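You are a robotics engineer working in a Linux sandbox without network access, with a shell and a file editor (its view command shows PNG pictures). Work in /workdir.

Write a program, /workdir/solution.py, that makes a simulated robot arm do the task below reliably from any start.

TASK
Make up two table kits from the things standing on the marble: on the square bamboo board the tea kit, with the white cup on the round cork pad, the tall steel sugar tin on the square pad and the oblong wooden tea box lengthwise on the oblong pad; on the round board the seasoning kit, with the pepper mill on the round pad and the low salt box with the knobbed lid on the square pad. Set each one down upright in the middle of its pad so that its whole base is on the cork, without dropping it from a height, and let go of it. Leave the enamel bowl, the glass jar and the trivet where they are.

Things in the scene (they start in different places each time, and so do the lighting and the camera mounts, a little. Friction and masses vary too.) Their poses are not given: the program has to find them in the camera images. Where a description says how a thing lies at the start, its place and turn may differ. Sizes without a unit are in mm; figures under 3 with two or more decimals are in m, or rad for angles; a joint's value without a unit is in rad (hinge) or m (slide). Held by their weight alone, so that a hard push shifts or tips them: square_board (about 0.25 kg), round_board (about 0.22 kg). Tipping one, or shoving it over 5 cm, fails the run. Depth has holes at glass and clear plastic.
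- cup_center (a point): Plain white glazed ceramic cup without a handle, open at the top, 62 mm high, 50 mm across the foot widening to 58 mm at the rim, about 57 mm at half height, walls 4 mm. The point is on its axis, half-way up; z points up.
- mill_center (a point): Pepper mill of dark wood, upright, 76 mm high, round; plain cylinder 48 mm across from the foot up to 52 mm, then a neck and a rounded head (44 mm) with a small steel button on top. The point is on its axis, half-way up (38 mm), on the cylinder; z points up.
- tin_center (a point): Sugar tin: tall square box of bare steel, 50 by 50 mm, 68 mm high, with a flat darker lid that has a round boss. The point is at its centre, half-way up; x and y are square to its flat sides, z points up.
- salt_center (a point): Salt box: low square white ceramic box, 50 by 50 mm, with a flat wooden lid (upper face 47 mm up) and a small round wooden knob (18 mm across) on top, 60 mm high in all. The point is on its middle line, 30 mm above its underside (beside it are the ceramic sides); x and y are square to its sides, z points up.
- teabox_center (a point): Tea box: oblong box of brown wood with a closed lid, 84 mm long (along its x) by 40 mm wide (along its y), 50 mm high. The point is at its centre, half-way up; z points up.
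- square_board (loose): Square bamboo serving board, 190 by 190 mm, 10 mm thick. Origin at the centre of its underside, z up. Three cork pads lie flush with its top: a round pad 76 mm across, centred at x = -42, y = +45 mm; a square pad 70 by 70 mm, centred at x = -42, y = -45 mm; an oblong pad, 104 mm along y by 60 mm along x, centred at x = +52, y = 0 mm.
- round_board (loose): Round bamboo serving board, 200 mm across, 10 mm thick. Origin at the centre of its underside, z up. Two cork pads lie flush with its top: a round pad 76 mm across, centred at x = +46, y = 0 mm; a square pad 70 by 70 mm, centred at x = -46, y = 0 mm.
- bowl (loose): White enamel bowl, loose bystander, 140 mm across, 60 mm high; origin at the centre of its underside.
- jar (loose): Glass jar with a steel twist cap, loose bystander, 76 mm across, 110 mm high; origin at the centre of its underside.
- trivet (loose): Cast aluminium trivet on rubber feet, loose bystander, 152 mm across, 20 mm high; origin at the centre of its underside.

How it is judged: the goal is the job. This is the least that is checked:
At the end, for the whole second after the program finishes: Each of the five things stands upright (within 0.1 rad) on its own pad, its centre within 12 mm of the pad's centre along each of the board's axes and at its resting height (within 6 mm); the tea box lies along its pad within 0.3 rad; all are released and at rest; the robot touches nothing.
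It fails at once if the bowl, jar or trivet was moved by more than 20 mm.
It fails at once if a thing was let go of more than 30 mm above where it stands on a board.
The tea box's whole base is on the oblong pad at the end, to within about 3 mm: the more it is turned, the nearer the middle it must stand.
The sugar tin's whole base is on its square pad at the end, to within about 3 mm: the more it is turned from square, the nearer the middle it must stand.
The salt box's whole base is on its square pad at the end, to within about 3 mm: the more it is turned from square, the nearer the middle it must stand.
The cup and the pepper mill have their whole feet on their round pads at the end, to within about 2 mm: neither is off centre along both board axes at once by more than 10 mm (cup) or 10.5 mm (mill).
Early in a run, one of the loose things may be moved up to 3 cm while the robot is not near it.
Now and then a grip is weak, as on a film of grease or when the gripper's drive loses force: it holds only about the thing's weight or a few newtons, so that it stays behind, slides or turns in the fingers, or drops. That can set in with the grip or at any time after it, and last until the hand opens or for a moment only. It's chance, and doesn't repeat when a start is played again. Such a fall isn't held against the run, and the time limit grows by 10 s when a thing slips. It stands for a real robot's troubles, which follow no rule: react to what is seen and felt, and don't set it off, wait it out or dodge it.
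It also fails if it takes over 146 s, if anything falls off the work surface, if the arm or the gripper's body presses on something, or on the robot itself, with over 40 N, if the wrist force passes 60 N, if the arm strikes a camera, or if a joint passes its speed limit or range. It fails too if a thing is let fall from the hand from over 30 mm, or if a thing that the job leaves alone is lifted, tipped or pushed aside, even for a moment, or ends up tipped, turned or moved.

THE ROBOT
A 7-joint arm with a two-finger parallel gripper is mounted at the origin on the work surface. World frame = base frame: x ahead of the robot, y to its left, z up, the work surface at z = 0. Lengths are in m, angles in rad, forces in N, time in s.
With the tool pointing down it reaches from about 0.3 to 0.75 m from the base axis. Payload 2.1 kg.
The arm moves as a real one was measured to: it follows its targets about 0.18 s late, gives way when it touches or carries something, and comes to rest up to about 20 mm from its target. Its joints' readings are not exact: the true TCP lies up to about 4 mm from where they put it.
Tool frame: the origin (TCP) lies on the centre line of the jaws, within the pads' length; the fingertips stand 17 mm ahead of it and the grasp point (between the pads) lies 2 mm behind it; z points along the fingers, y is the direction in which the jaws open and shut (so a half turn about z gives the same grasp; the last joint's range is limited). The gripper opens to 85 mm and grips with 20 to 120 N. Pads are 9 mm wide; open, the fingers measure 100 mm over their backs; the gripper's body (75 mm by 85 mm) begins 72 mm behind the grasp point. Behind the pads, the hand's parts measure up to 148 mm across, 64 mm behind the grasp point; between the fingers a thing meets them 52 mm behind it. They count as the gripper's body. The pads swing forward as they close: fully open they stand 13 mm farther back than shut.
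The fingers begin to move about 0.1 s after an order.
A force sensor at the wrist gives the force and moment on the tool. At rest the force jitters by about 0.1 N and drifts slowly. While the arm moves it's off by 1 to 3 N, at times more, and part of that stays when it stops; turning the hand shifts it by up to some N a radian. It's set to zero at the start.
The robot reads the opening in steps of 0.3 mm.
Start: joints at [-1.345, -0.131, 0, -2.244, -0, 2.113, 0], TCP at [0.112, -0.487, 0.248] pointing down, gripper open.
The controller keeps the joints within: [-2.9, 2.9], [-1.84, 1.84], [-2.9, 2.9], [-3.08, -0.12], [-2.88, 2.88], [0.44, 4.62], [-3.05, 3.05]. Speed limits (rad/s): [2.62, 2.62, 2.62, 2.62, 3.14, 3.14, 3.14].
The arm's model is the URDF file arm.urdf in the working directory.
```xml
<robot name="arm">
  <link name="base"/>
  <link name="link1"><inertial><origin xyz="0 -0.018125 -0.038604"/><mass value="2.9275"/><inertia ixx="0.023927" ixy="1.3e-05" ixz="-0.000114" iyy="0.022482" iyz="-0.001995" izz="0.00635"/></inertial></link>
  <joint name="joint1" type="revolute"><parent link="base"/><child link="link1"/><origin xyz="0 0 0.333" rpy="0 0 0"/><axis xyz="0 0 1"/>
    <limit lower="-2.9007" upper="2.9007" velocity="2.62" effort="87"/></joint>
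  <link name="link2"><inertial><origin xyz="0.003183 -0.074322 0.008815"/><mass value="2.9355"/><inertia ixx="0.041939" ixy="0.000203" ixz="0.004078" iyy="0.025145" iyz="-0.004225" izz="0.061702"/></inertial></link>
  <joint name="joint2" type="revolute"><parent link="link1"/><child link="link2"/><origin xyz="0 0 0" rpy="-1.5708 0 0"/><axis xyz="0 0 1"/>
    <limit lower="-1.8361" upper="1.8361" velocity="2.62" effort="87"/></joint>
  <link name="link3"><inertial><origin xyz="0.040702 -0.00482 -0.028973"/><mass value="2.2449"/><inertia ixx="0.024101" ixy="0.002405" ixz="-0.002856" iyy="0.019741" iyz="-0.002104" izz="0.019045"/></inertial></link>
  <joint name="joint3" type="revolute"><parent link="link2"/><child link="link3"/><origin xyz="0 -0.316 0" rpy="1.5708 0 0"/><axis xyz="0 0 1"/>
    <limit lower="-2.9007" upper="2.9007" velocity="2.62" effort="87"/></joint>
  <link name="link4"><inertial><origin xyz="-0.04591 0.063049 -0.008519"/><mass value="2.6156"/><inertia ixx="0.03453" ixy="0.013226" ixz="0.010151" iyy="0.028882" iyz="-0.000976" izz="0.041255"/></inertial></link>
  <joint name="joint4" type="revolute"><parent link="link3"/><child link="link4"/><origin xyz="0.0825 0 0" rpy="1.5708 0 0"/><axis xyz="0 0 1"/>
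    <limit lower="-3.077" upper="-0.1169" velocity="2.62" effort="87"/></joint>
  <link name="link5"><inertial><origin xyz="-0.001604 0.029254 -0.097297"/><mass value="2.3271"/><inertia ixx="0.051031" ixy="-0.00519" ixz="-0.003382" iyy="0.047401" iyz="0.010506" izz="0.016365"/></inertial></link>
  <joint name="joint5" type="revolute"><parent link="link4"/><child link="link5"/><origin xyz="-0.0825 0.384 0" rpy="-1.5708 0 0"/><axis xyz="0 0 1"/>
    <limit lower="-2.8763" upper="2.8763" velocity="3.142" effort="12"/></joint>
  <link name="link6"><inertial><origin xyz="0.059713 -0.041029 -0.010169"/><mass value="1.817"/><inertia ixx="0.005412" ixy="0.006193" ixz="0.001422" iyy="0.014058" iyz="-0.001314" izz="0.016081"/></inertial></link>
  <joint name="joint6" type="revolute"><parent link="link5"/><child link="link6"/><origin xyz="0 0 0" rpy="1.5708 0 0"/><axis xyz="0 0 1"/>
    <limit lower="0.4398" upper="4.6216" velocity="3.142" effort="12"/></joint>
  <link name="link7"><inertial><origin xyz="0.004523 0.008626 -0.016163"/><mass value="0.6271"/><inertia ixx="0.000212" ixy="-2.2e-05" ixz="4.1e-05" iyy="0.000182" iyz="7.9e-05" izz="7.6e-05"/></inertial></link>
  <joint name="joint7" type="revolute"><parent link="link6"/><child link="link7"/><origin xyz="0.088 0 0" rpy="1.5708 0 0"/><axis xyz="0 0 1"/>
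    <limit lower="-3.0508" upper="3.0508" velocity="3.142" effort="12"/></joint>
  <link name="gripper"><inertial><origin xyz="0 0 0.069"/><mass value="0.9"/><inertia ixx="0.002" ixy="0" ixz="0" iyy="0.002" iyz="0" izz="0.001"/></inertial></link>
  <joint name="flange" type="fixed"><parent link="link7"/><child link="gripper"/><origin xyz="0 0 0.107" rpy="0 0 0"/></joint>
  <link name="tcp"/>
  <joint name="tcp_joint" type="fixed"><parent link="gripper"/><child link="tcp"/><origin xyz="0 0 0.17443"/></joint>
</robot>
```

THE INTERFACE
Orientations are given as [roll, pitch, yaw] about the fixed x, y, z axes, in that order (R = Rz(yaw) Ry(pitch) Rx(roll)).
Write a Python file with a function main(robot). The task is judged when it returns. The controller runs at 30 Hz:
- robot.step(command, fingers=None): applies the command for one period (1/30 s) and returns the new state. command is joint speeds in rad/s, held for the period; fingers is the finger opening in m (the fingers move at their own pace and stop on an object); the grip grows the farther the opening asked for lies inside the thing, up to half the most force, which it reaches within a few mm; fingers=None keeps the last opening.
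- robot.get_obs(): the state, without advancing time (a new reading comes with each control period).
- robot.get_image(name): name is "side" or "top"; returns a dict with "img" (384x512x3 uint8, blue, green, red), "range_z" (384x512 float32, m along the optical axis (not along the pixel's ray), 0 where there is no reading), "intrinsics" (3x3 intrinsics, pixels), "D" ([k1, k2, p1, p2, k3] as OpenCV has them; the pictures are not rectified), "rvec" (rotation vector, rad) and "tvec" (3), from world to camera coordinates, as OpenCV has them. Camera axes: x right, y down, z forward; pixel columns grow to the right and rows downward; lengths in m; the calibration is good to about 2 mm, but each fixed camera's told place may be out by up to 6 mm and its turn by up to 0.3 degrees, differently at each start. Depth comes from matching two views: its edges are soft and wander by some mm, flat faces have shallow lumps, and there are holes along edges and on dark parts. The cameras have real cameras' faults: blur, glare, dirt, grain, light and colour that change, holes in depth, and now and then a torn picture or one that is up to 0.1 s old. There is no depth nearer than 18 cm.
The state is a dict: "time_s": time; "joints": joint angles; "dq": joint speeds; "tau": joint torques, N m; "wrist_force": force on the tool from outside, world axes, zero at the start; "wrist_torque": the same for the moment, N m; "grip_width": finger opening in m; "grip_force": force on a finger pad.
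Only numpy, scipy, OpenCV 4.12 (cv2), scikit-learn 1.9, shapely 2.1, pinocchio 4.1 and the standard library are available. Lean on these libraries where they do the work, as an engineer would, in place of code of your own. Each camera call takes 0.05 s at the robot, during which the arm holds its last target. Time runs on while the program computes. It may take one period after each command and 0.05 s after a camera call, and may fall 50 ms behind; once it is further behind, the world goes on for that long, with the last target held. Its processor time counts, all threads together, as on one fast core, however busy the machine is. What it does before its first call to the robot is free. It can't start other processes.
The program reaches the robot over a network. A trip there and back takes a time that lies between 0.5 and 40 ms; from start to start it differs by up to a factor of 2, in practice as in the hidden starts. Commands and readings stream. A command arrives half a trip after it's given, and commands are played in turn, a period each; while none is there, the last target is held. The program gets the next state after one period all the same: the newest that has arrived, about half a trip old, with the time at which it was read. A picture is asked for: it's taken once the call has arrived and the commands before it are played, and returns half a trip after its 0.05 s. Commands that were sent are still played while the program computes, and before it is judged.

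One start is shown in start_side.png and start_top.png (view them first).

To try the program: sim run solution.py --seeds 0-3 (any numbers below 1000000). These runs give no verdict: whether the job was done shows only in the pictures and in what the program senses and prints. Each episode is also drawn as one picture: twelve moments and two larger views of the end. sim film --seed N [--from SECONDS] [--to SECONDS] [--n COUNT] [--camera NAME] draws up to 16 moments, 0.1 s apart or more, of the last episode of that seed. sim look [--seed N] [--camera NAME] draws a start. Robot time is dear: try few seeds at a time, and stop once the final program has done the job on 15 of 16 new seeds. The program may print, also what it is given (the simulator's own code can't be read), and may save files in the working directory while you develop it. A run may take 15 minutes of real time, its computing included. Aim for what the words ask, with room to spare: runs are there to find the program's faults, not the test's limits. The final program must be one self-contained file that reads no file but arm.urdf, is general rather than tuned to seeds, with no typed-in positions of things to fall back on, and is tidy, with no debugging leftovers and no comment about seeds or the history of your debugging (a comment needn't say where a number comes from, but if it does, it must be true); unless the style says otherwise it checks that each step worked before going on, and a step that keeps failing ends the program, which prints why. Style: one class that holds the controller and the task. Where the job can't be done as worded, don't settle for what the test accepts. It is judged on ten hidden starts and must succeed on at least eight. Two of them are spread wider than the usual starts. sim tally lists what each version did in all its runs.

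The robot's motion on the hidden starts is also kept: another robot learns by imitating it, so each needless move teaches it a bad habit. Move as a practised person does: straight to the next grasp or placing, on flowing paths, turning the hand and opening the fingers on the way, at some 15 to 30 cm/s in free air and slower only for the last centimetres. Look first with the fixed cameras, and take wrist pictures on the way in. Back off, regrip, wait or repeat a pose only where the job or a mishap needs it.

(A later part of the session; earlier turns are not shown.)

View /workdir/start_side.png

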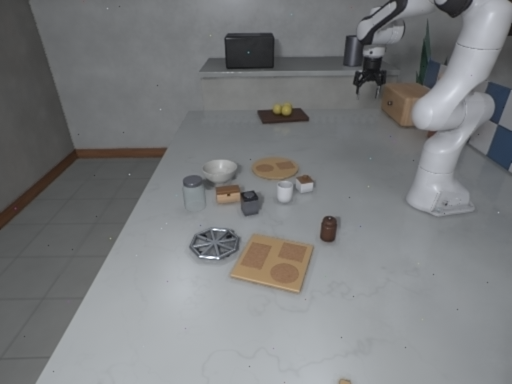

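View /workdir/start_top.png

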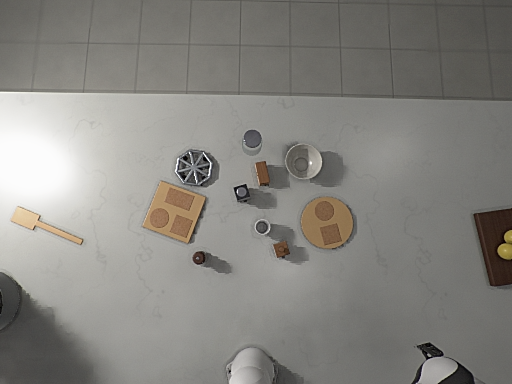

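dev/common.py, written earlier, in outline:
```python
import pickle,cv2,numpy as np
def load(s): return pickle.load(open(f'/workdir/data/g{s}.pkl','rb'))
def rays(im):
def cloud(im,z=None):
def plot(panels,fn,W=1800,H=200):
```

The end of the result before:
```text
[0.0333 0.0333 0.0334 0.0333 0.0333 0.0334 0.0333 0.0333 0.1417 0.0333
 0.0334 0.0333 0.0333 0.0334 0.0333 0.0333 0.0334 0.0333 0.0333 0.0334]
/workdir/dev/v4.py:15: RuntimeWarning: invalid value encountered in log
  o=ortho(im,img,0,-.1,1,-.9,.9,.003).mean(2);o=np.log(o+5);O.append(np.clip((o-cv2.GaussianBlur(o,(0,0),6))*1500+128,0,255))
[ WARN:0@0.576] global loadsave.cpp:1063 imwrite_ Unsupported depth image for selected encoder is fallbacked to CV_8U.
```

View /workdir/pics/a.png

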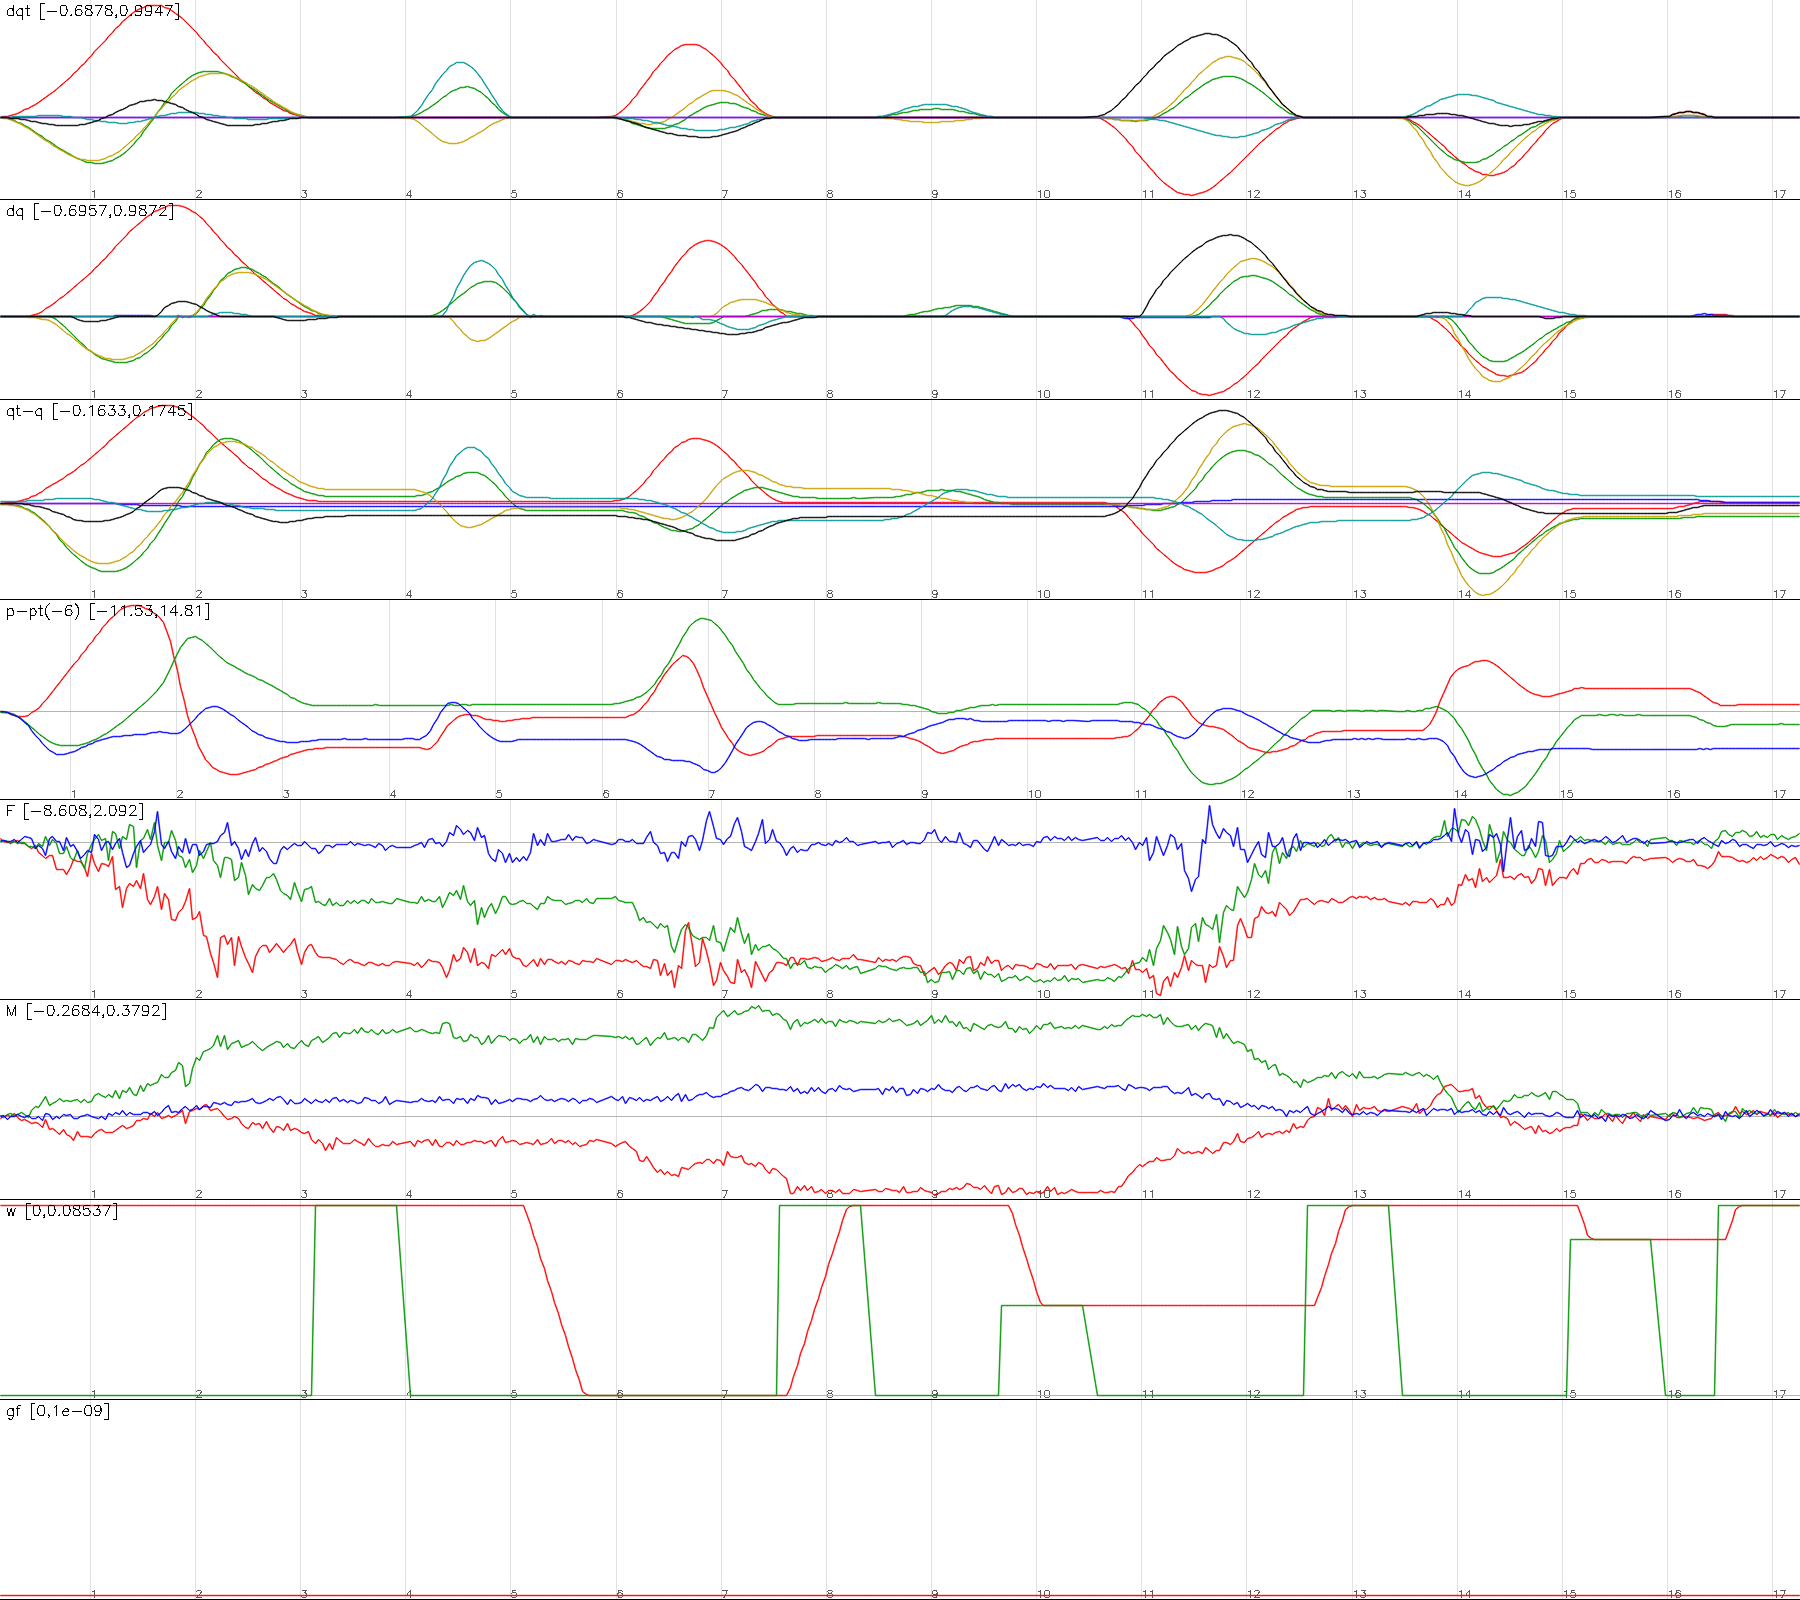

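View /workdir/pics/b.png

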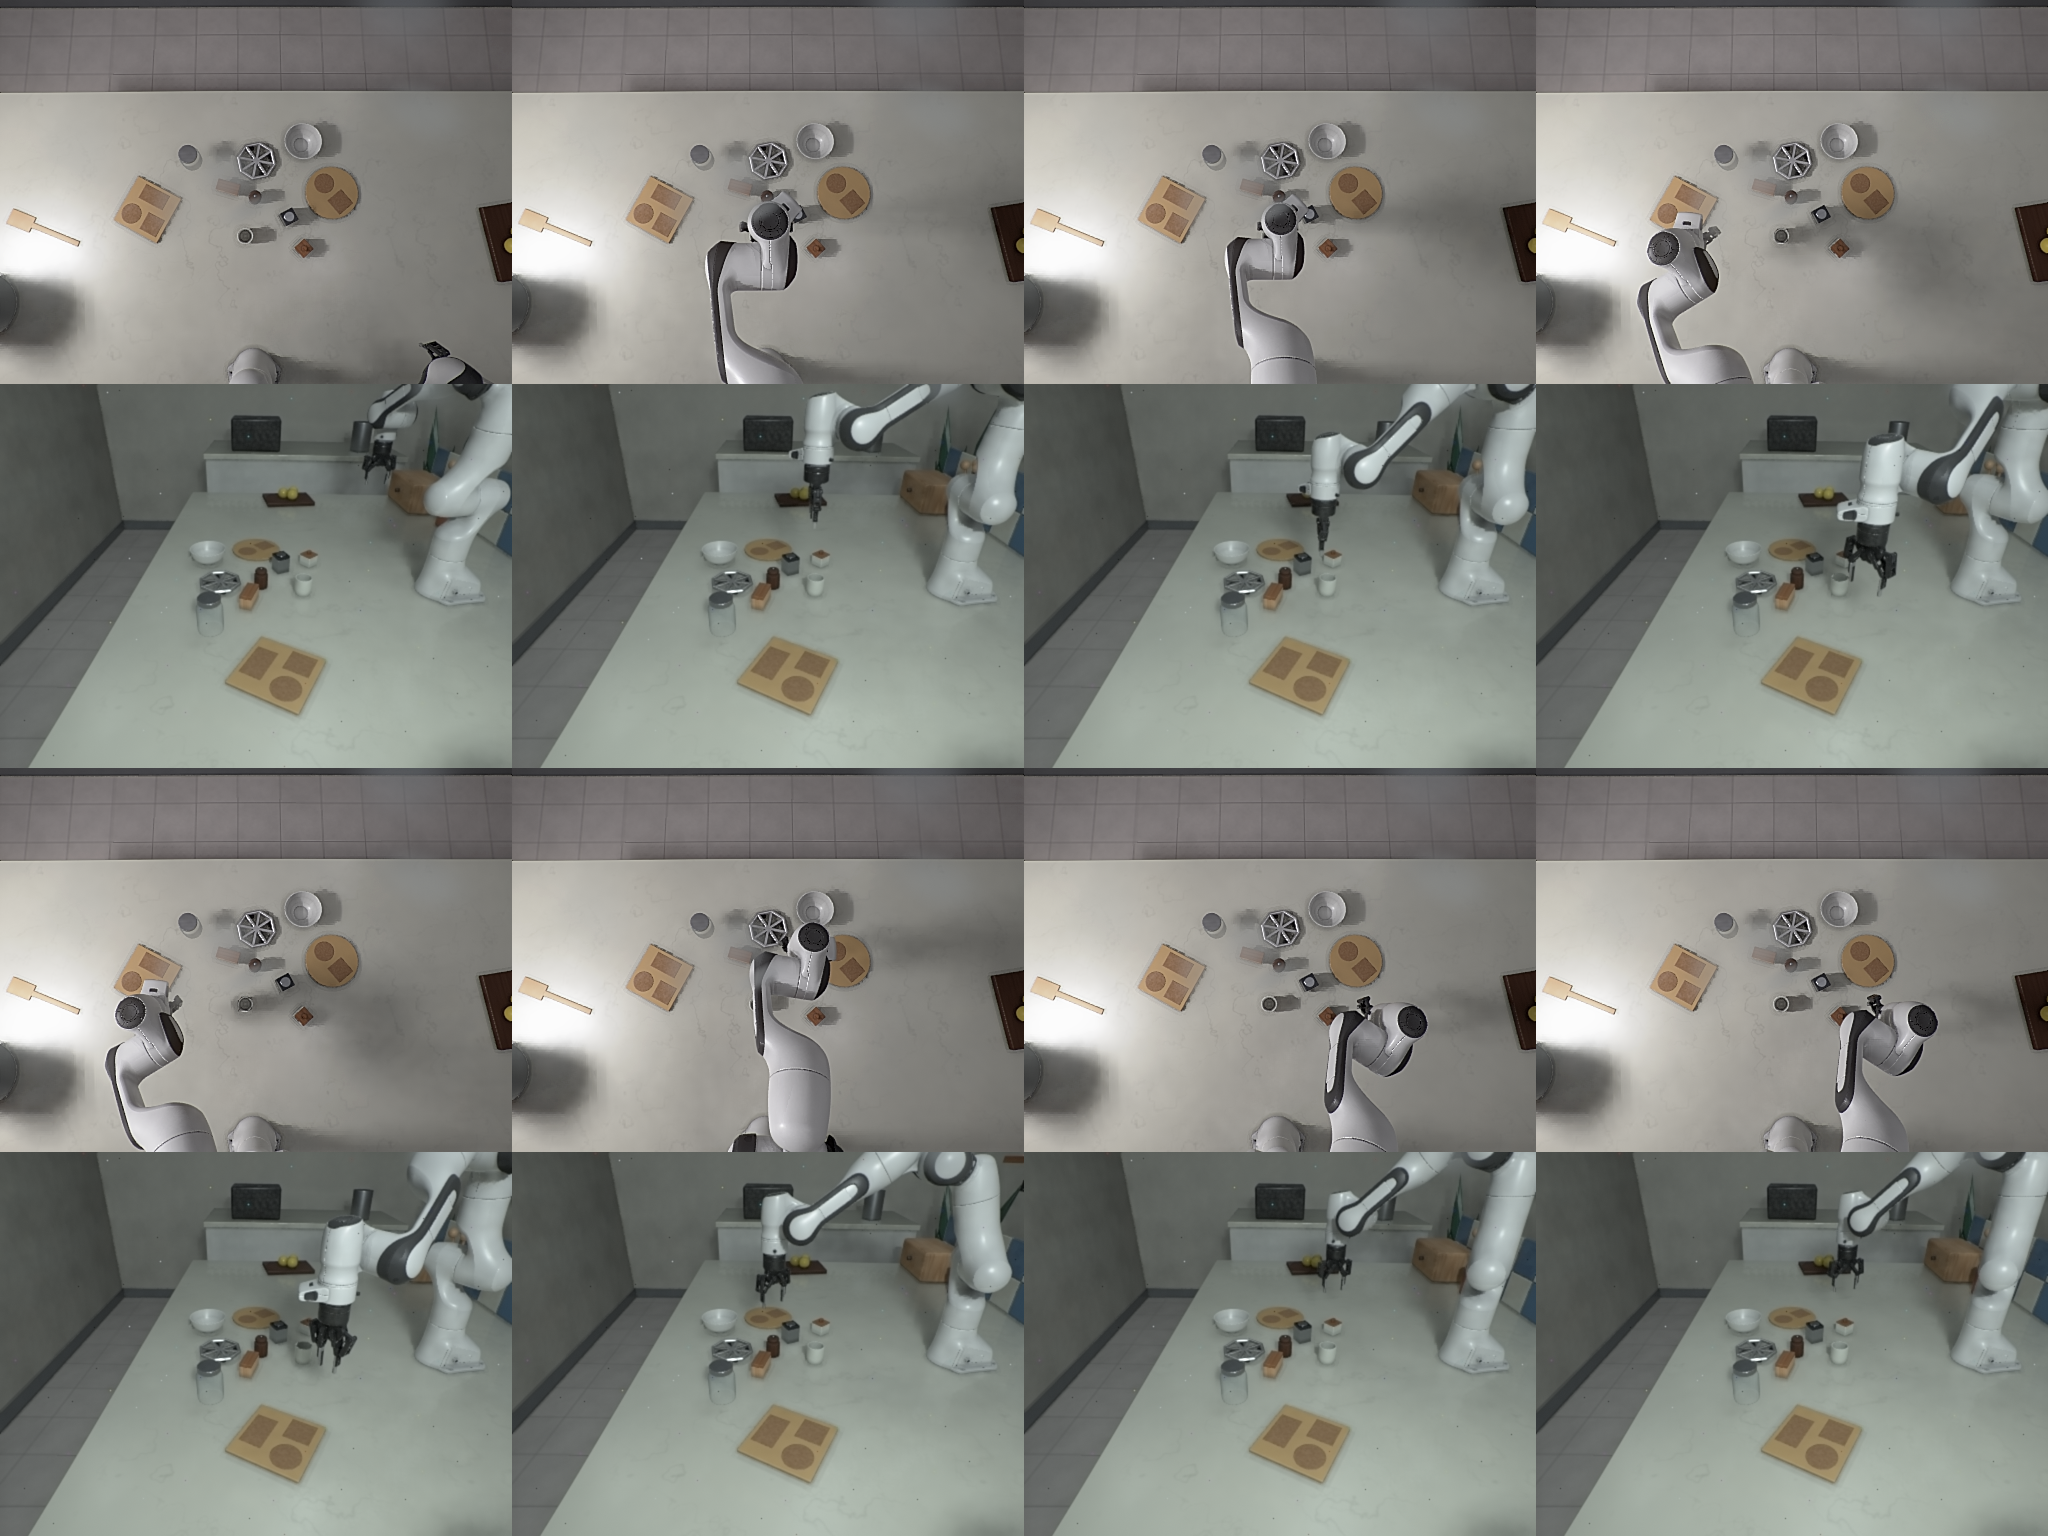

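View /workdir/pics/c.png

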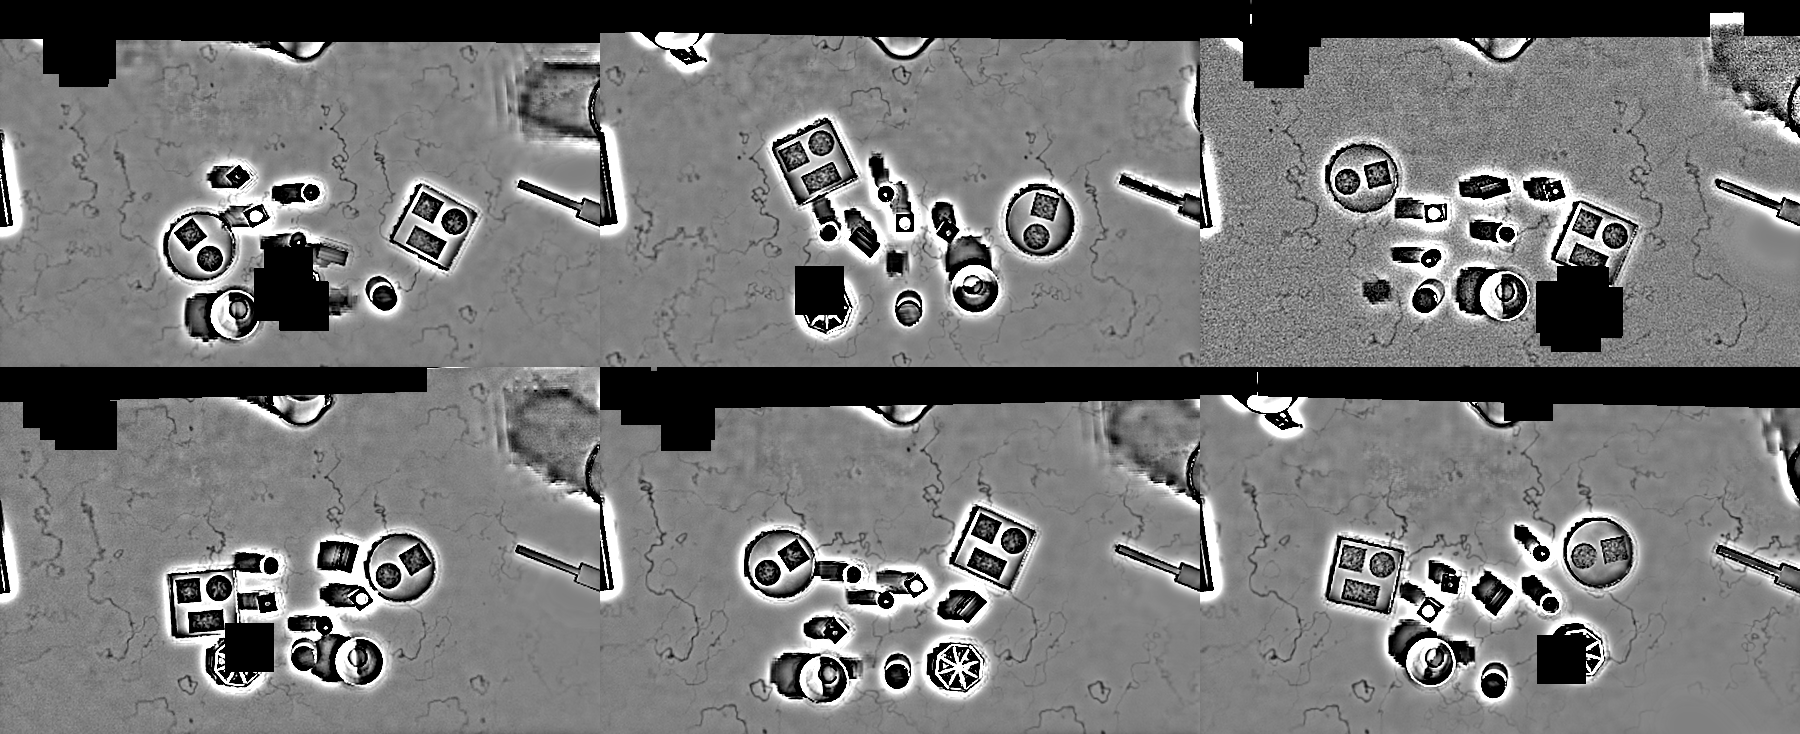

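```bash
cd /workdir; cat > dev/v5.py <<'E'
from common import *
def vein(dd,c):
    im=dd[c][0];img=np.mean([i['img'] for i in dd[c]],0).astype('f4')
    o=np.maximum(ortho(im,img,0,.15,.95,-.6,.6,.002).mean(2),0);o=np.log(o+5);h=cv2.GaussianBlur(o,(0,0),1.2)-cv2.GaussianBlur(o,(0,0),4)
    bad=cv2.dilate((abs(h)>.045).astype('u1'),np.ones((21,21)));return np.where(bad,0,np.clip(h,-.02,.02)).astype('f4')
def shift(a,ref):
    r=cv2.matchTemplate(a,ref[14:-14,14:-14],cv2.TM_CCORR_NORMED);i,j=np.unravel_index(r[1:-1,1:-1].argmax(),(27,27));i+=1;j+=1
    f=lambda a,b,c:.5*(a-c)/(a-2*b+c)
    return np.array([i-14+f(*r[i-1:i+2,j]),j-14+f(*r[i,j-1:j+2])])*2,r.max()
def plane(d,c):
    Z=np.array([i['range_z'] for i in d[c]]);ok=Z>0
    z=Z.sum(0)/np.maximum(ok.sum(0),1);im=d[c][0];P=cloud(im,z);h=P[...,2]
    R=cv2.Rodrigues(im['rvec'])[0];C=-R.T@im['tvec'];r=rays(im)@R;G=C-r*(C[2]/r[...,2:])
    reg=(G[...,0]>.1)&(G[...,0]<.9)&(abs(G[...,1])<.75)&(r[...,2]<0)
    m=reg&(abs(h-np.nanmedian(h[reg]))<.012)
    for _ in range(3):
        A=np.c_[P[m][:,:2]-[.5,0],np.ones(m.sum())];k=np.linalg.lstsq(A,h[m],rcond=None)[0]
        res=h-((P[...,:2]-[.5,0])@k[:2]+k[2]);b=cv2.dilate((abs(cv2.blur(np.nan_to_num(res),(13,13)))>.006).astype('u1'),np.ones((9,9)));m=reg&(abs(res)<.012)&(b==0)
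    return k*1e3
if __name__=='__main__':
    D=[load(s) for s in range(16)];V=[vein(d,'top') for d in D]
    S=np.array([shift(v,V[5])[0] for v in V]);S-=S.mean(0)
    ref=np.mean([cv2.warpAffine(v,np.float32([[1,0,-s[1]/2],[0,1,-s[0]/2]]),v.shape[::-1]) for v,s in zip(V,S)],0);np.save('data/ref.npy',ref)
    A=[]
    for s,d in enumerate(D):
        a,qa=shift(V[s],ref);b,qb=shift(vein(d,'side'),ref);A.append(np.r_[a,plane(d,'top'),b,plane(d,'side')]);print(s,np.round(A[-1],1),round(qa,2),round(qb,2))
    A=np.array(A);np.save('data/err.npy',A);np.set_printoptions(precision=2,suppress=True,linewidth=150);print(A.mean(0),A.std(0));print(np.corrcoef(A.T)[[0,1,5,6]])
E
python3 dev/v5.py
cat > dev/v6.py <<'E'
from common import *
import pinocchio as pin
np.set_printoptions(precision=3,suppress=True,linewidth=150)
m=pin.buildModelFromUrdf('arm.urdf');d=m.createData();F=m.getFrameId('tcp')
log,pics=pickle.load(open('data/i0.pkl','rb'))
qt=np.array([l[0] for l in log]);g=lambda k:np.array([l[1][k] for l in log]);t=g('time_s');q=g('joints');dq=g('dq');tau=g('tau')
qt=qt-pics[0][0]['joints']+[-1.345,-.131,0,-2.244,0,2.113,0]
ddq=np.gradient(dq,t,axis=0)
dyn=np.array([pin.rnea(m,d,a,b,c).copy()-pin.computeGeneralizedGravity(m,d,a) for a,b,c in zip(q,dq,ddq)])
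tg=np.array([pin.computeGeneralizedGravity(m,d,a).copy() for a in q])
Js=np.array([pin.computeFrameJacobian(m,d,a,F,pin.LOCAL_WORLD_ALIGNED) for a in q])
Kq=np.array([40,30,50,25,35,25,10.])
from scipy.optimize import least_squares
def res(x,full=False):
    Kx=np.r_[[x[0]]*3,[x[1]]*3];Dx=np.r_[[x[2]]*3,[x[3]]*3]
    J=Js.copy();J[:,0]+=J[:,4]*x[5];J[:,1]-=J[:,3]*x[5]
    e=np.array([np.interp(t-x[4],t,qt[:,j]) for j in range(7)]).T-q
    u=Kq*e+np.einsum('nij,ni->nj',J,Kx*np.einsum('nij,nj->ni',J,e)-Dx*np.einsum('nij,nj->ni',J,dq))-x[6:13]*dq-dyn
    if full:return u
    return (u-x[13:20]*np.sign(dq)-x[20:27])[abs(dq)>.02]
r=least_squares(res,np.r_[750,15,37,2,.03,0,4,6,5,5,3,2,1,np.ones(7),np.zeros(7)],loss='soft_l1',f_scale=.2,x_scale='jac');print(r.x[:6],r.x[6:].reshape(3,7),r.fun.std())
plot([('u',t,res(r.x,True)),('tau-g',t,tau-tg),('dq',t,dq)],'pics/a.png',H=300)
E
python3 dev/v6.py
```

View /workdir/pics/a.png

```text
0 [10.4 13.4 -1.   1.5  3.6  4.4 15.4 -4.5  2.7 -3.4] 0.24 0.07
1 [-1.9 -1.6 -1.8  5.2  2.4  2.5 -9.7 -2.6 -1.   0.2] 0.21 0.04
2 [24.5  3.9  3.1  0.7 -4.2 26.5 11.7  4.9  2.1 -6.6] 0.35 0.06
3 [ 2.3 -1.2  0.  -3.2  0.6  1.  -0.3  1.2 -5.5  5.4] 0.22 0.08
4 [ -4.8  -9.   -1.8  -0.1 -10.8   1.6  -4.   -2.8   2.9  -5.7] 0.34 0.12
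5 [ 1.2 -6.8  0.1  0.5 -0.3  3.7 -6.5  0.7  2.9 -0.7] 0.37 0.08
6 [ 18.5 -13.8   0.6  -4.4  -2.3  20.7  -8.2   4.1  -0.9   2. ] 0.31 0.06
7 [-3.1  3.1  3.5 -1.  -2.2  0.   7.4 -0.2 -0.3 -0.9] 0.23 0.1
8 [ 4.  20.4 -0.5  0.1  4.2  0.  14.2 -1.8 -2.9  2.6] 0.22 0.08
9 [-10.2  -6.5   0.6  -0.2   2.1 -12.7   0.1  -2.7   4.1 -14.3] 0.33 0.03
10 [ 0.3  4.7 -1.3  3.7  2.5 -1.5 11.7 -2.3  3.8 -3.6] 0.25 0.05
11 [-21.5   2.9  -3.   -0.8  -4.6  -8.6  -0.9  -0.5   1.6   1.3] 0.18 0.09
12 [-6.7 -2.1  1.9  3.2 -9.1 -5.6 -4.7 -0.9 -0.8  1.7] 0.19 0.05
13 [ 13.6  -6.8   3.1   0.2   0.4   7.2 -13.5  -4.4   0.7   4.8] 0.34 0.08
14 [-17.9   1.1  -0.3  -0.8   2.5  21.5   2.3   1.7  -1.8   1.5] 0.22 0.07
15 [ -8.4  -2.3  -2.4   2.2   0.8 -10.6  -1.7  -2.6   0.5  -2.4] 0.2 0.05
[ 0.03 -0.03  0.05  0.43 -0.91  3.14  0.85 -0.79  0.5  -1.15] [11.98  8.18  1.93  2.36  4.24 10.93  8.62  2.67  2.54  4.75]
[[ 1.    0.01  0.51 -0.14  0.07  0.58  0.12  0.27  0.    0.06]
 [ 0.01  1.   -0.11  0.26  0.43 -0.07  0.83 -0.19 -0.15  0.08]
 [ 0.58 -0.07  0.39 -0.31 -0.    1.    0.06  0.66 -0.17  0.19]
 [ 0.12  0.83 -0.01  0.08  0.3   0.06  1.    0.04  0.11 -0.29]]
[376.002  16.599  32.893   2.129   0.07    0.167] [[  4.263   5.952   1.226   5.483  42.834   2.098   0.914]
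 [  0.809   0.993   0.697   0.895 150.566   0.589   0.541]
 [ -0.319  -1.244  -0.137   1.066  59.446   0.043  -0.02 ]] 0.11892041722558246
```

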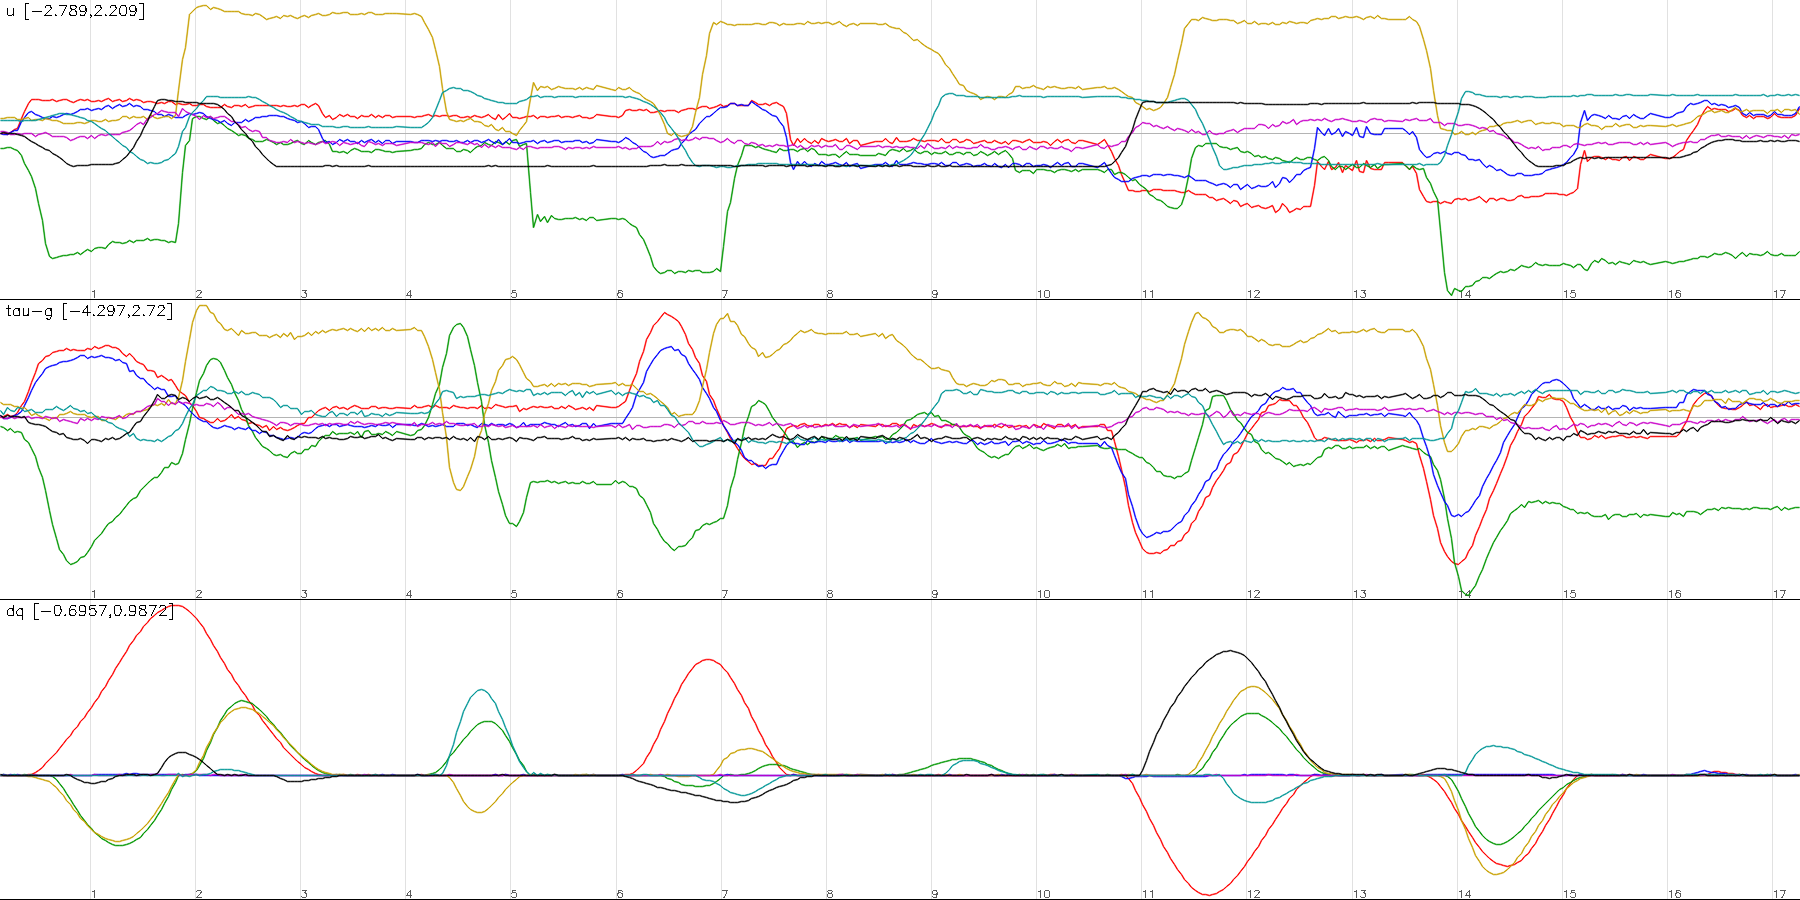

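```bash
cd /workdir; cat > dev/v7.py <<'E'
from common import *
import pinocchio as pin
np.set_printoptions(precision=3,suppress=True,linewidth=150)
m=pin.buildModelFromUrdf('arm.urdf');d=m.createData();F=m.getFrameId('tcp')
rows=[]
for s in range(3):
    log,pics=pickle.load(open(f'data/i{s}.pkl','rb'));r=[];r2=[]
    for o,top,side in pics[1:]:
        pin.framesForwardKinematics(m,d,o['joints']);T=d.oMf[F]
        L=(cloud(top)-T.translation)@T.rotation;k=(np.hypot(L[...,0],L[...,1])<.02)&(L[...,2]<-.3);print(round(np.median(L[k][:,2]),4),end=' ')
        uv=cv2.projectPoints(T.act(np.array([0,0,-.362]))[None],top['rvec'],top['tvec'],top['intrinsics'],top['D'])[0].ravel()
        r.append(cv2.resize(cv2.getRectSubPix(top['img'],(56,56),tuple(uv)),(280,280),interpolation=cv2.INTER_CUBIC))
        uv=cv2.projectPoints(T.act(np.array([0,0,-.06]))[None],side['rvec'],side['tvec'],side['intrinsics'],side['D'])[0].ravel()
        r2.append(cv2.resize(cv2.getRectSubPix(side['img'],(80,80),tuple(uv)),(280,280),interpolation=cv2.INTER_CUBIC))
    print();rows.append(np.hstack(r))
rows.append(np.hstack(r2))
dd=load(5);a=np.mean([i['img'] for i in dd['top']],0).astype('u1')[175:255,200:340];b=np.mean([i['img'] for i in dd['side']],0).astype('u1')[160:240,200:340]
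rows.append(cv2.resize(np.hstack([a,b]),None,fx=7,fy=7,interpolation=cv2.INTER_CUBIC))
cv2.imwrite('pics/a.png',np.vstack(rows))
# gains from the torque readings
qt=np.array([l[0] for l in log]);g=lambda k:np.array([l[1][k] for l in log]);t=g('time_s');q=g('joints');dq=g('dq');tau=g('tau')
tg=np.array([pin.computeGeneralizedGravity(m,d,a).copy() for a in q]);G=m.getFrameId('gripper')
J=np.array([pin.computeFrameJacobian(m,d,a,G,pin.LOCAL_WORLD_ALIGNED) for a in q]);ddq=np.gradient(dq,t,axis=0)
dyn=np.array([pin.rnea(m,d,a,b,c).copy() for a,b,c in zip(q,dq,ddq)])
from scipy.optimize import least_squares
def res(x):
    Kx=np.r_[[x[0]]*3,[x[1]]*3];Dx=np.r_[[x[2]]*3,[x[3]]*3]
    e=np.array([np.interp(t-x[4],t,qt[:,j]) for j in range(7)]).T-q
    return (x[5:12]*e+np.einsum('nij,ni->nj',J,Kx*np.einsum('nij,nj->ni',J,e)-Dx*np.einsum('nij,nj->ni',J,dq))-x[12:19]*dq+x[19:26]-(tau-tg)).ravel()
r=least_squares(res,np.r_[400,15,37,2,.05,40,30,50,25,35,25,10,4,6,5,5,3,2,1,np.zeros(7)],loss='soft_l1',f_scale=.1,x_scale='jac');print(r.x[:5],r.x[5:].reshape(3,7),r.fun.std())
for j in (0,1,3,5,6):
    k=abs(dq[:,j])>.02;print(j,np.linalg.lstsq(np.c_[np.sign(dq[k,j]),dq[k,j],ddq[k,j],np.ones(k.sum())],(tau-dyn)[k,j],rcond=None)[0],tg[k,j].mean(),J[k,2,j].mean())
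E
python3 dev/v7.py
```

View /workdir/pics/a.png

```text
-0.3621 -0.3622 -0.3616 -0.3622 -0.361 -0.36 -0.3602 
-0.3571 -0.3569 -0.3593 -0.3597 -0.3563 -0.3561 -0.3559 
-0.3582 -0.3587 -0.3578 -0.3577 -0.3574 -0.3577 -0.357 
[407.239  15.659  36.834   2.034   0.063] [[ 38.066  28.493  51.894  24.698 -32.147  24.894   9.446]
 [  4.243   5.612   2.334   5.453  -3.468   2.224   0.921]
 [ -0.023  -0.227  -0.014   0.353   0.006   0.086   0.027]] 0.03951825332192124
0 [ 0.839  0.494  0.159 -0.397] 1.0120064670746706e-17 0.0
1 [ 1.055  0.268  0.234 -1.342] -28.67950116066985 -0.5096151614820176
3 [0.982 0.156 0.114 1.131] 22.31110303465517 0.44114892711514686
5 [ 0.577 -0.107  0.062  0.03 ] 2.395043234895142 0.08790678729066932
6 [ 0.508  0.161  0.057 -0.008] -0.00014521607737398072 -3.764510145845215e-21
```

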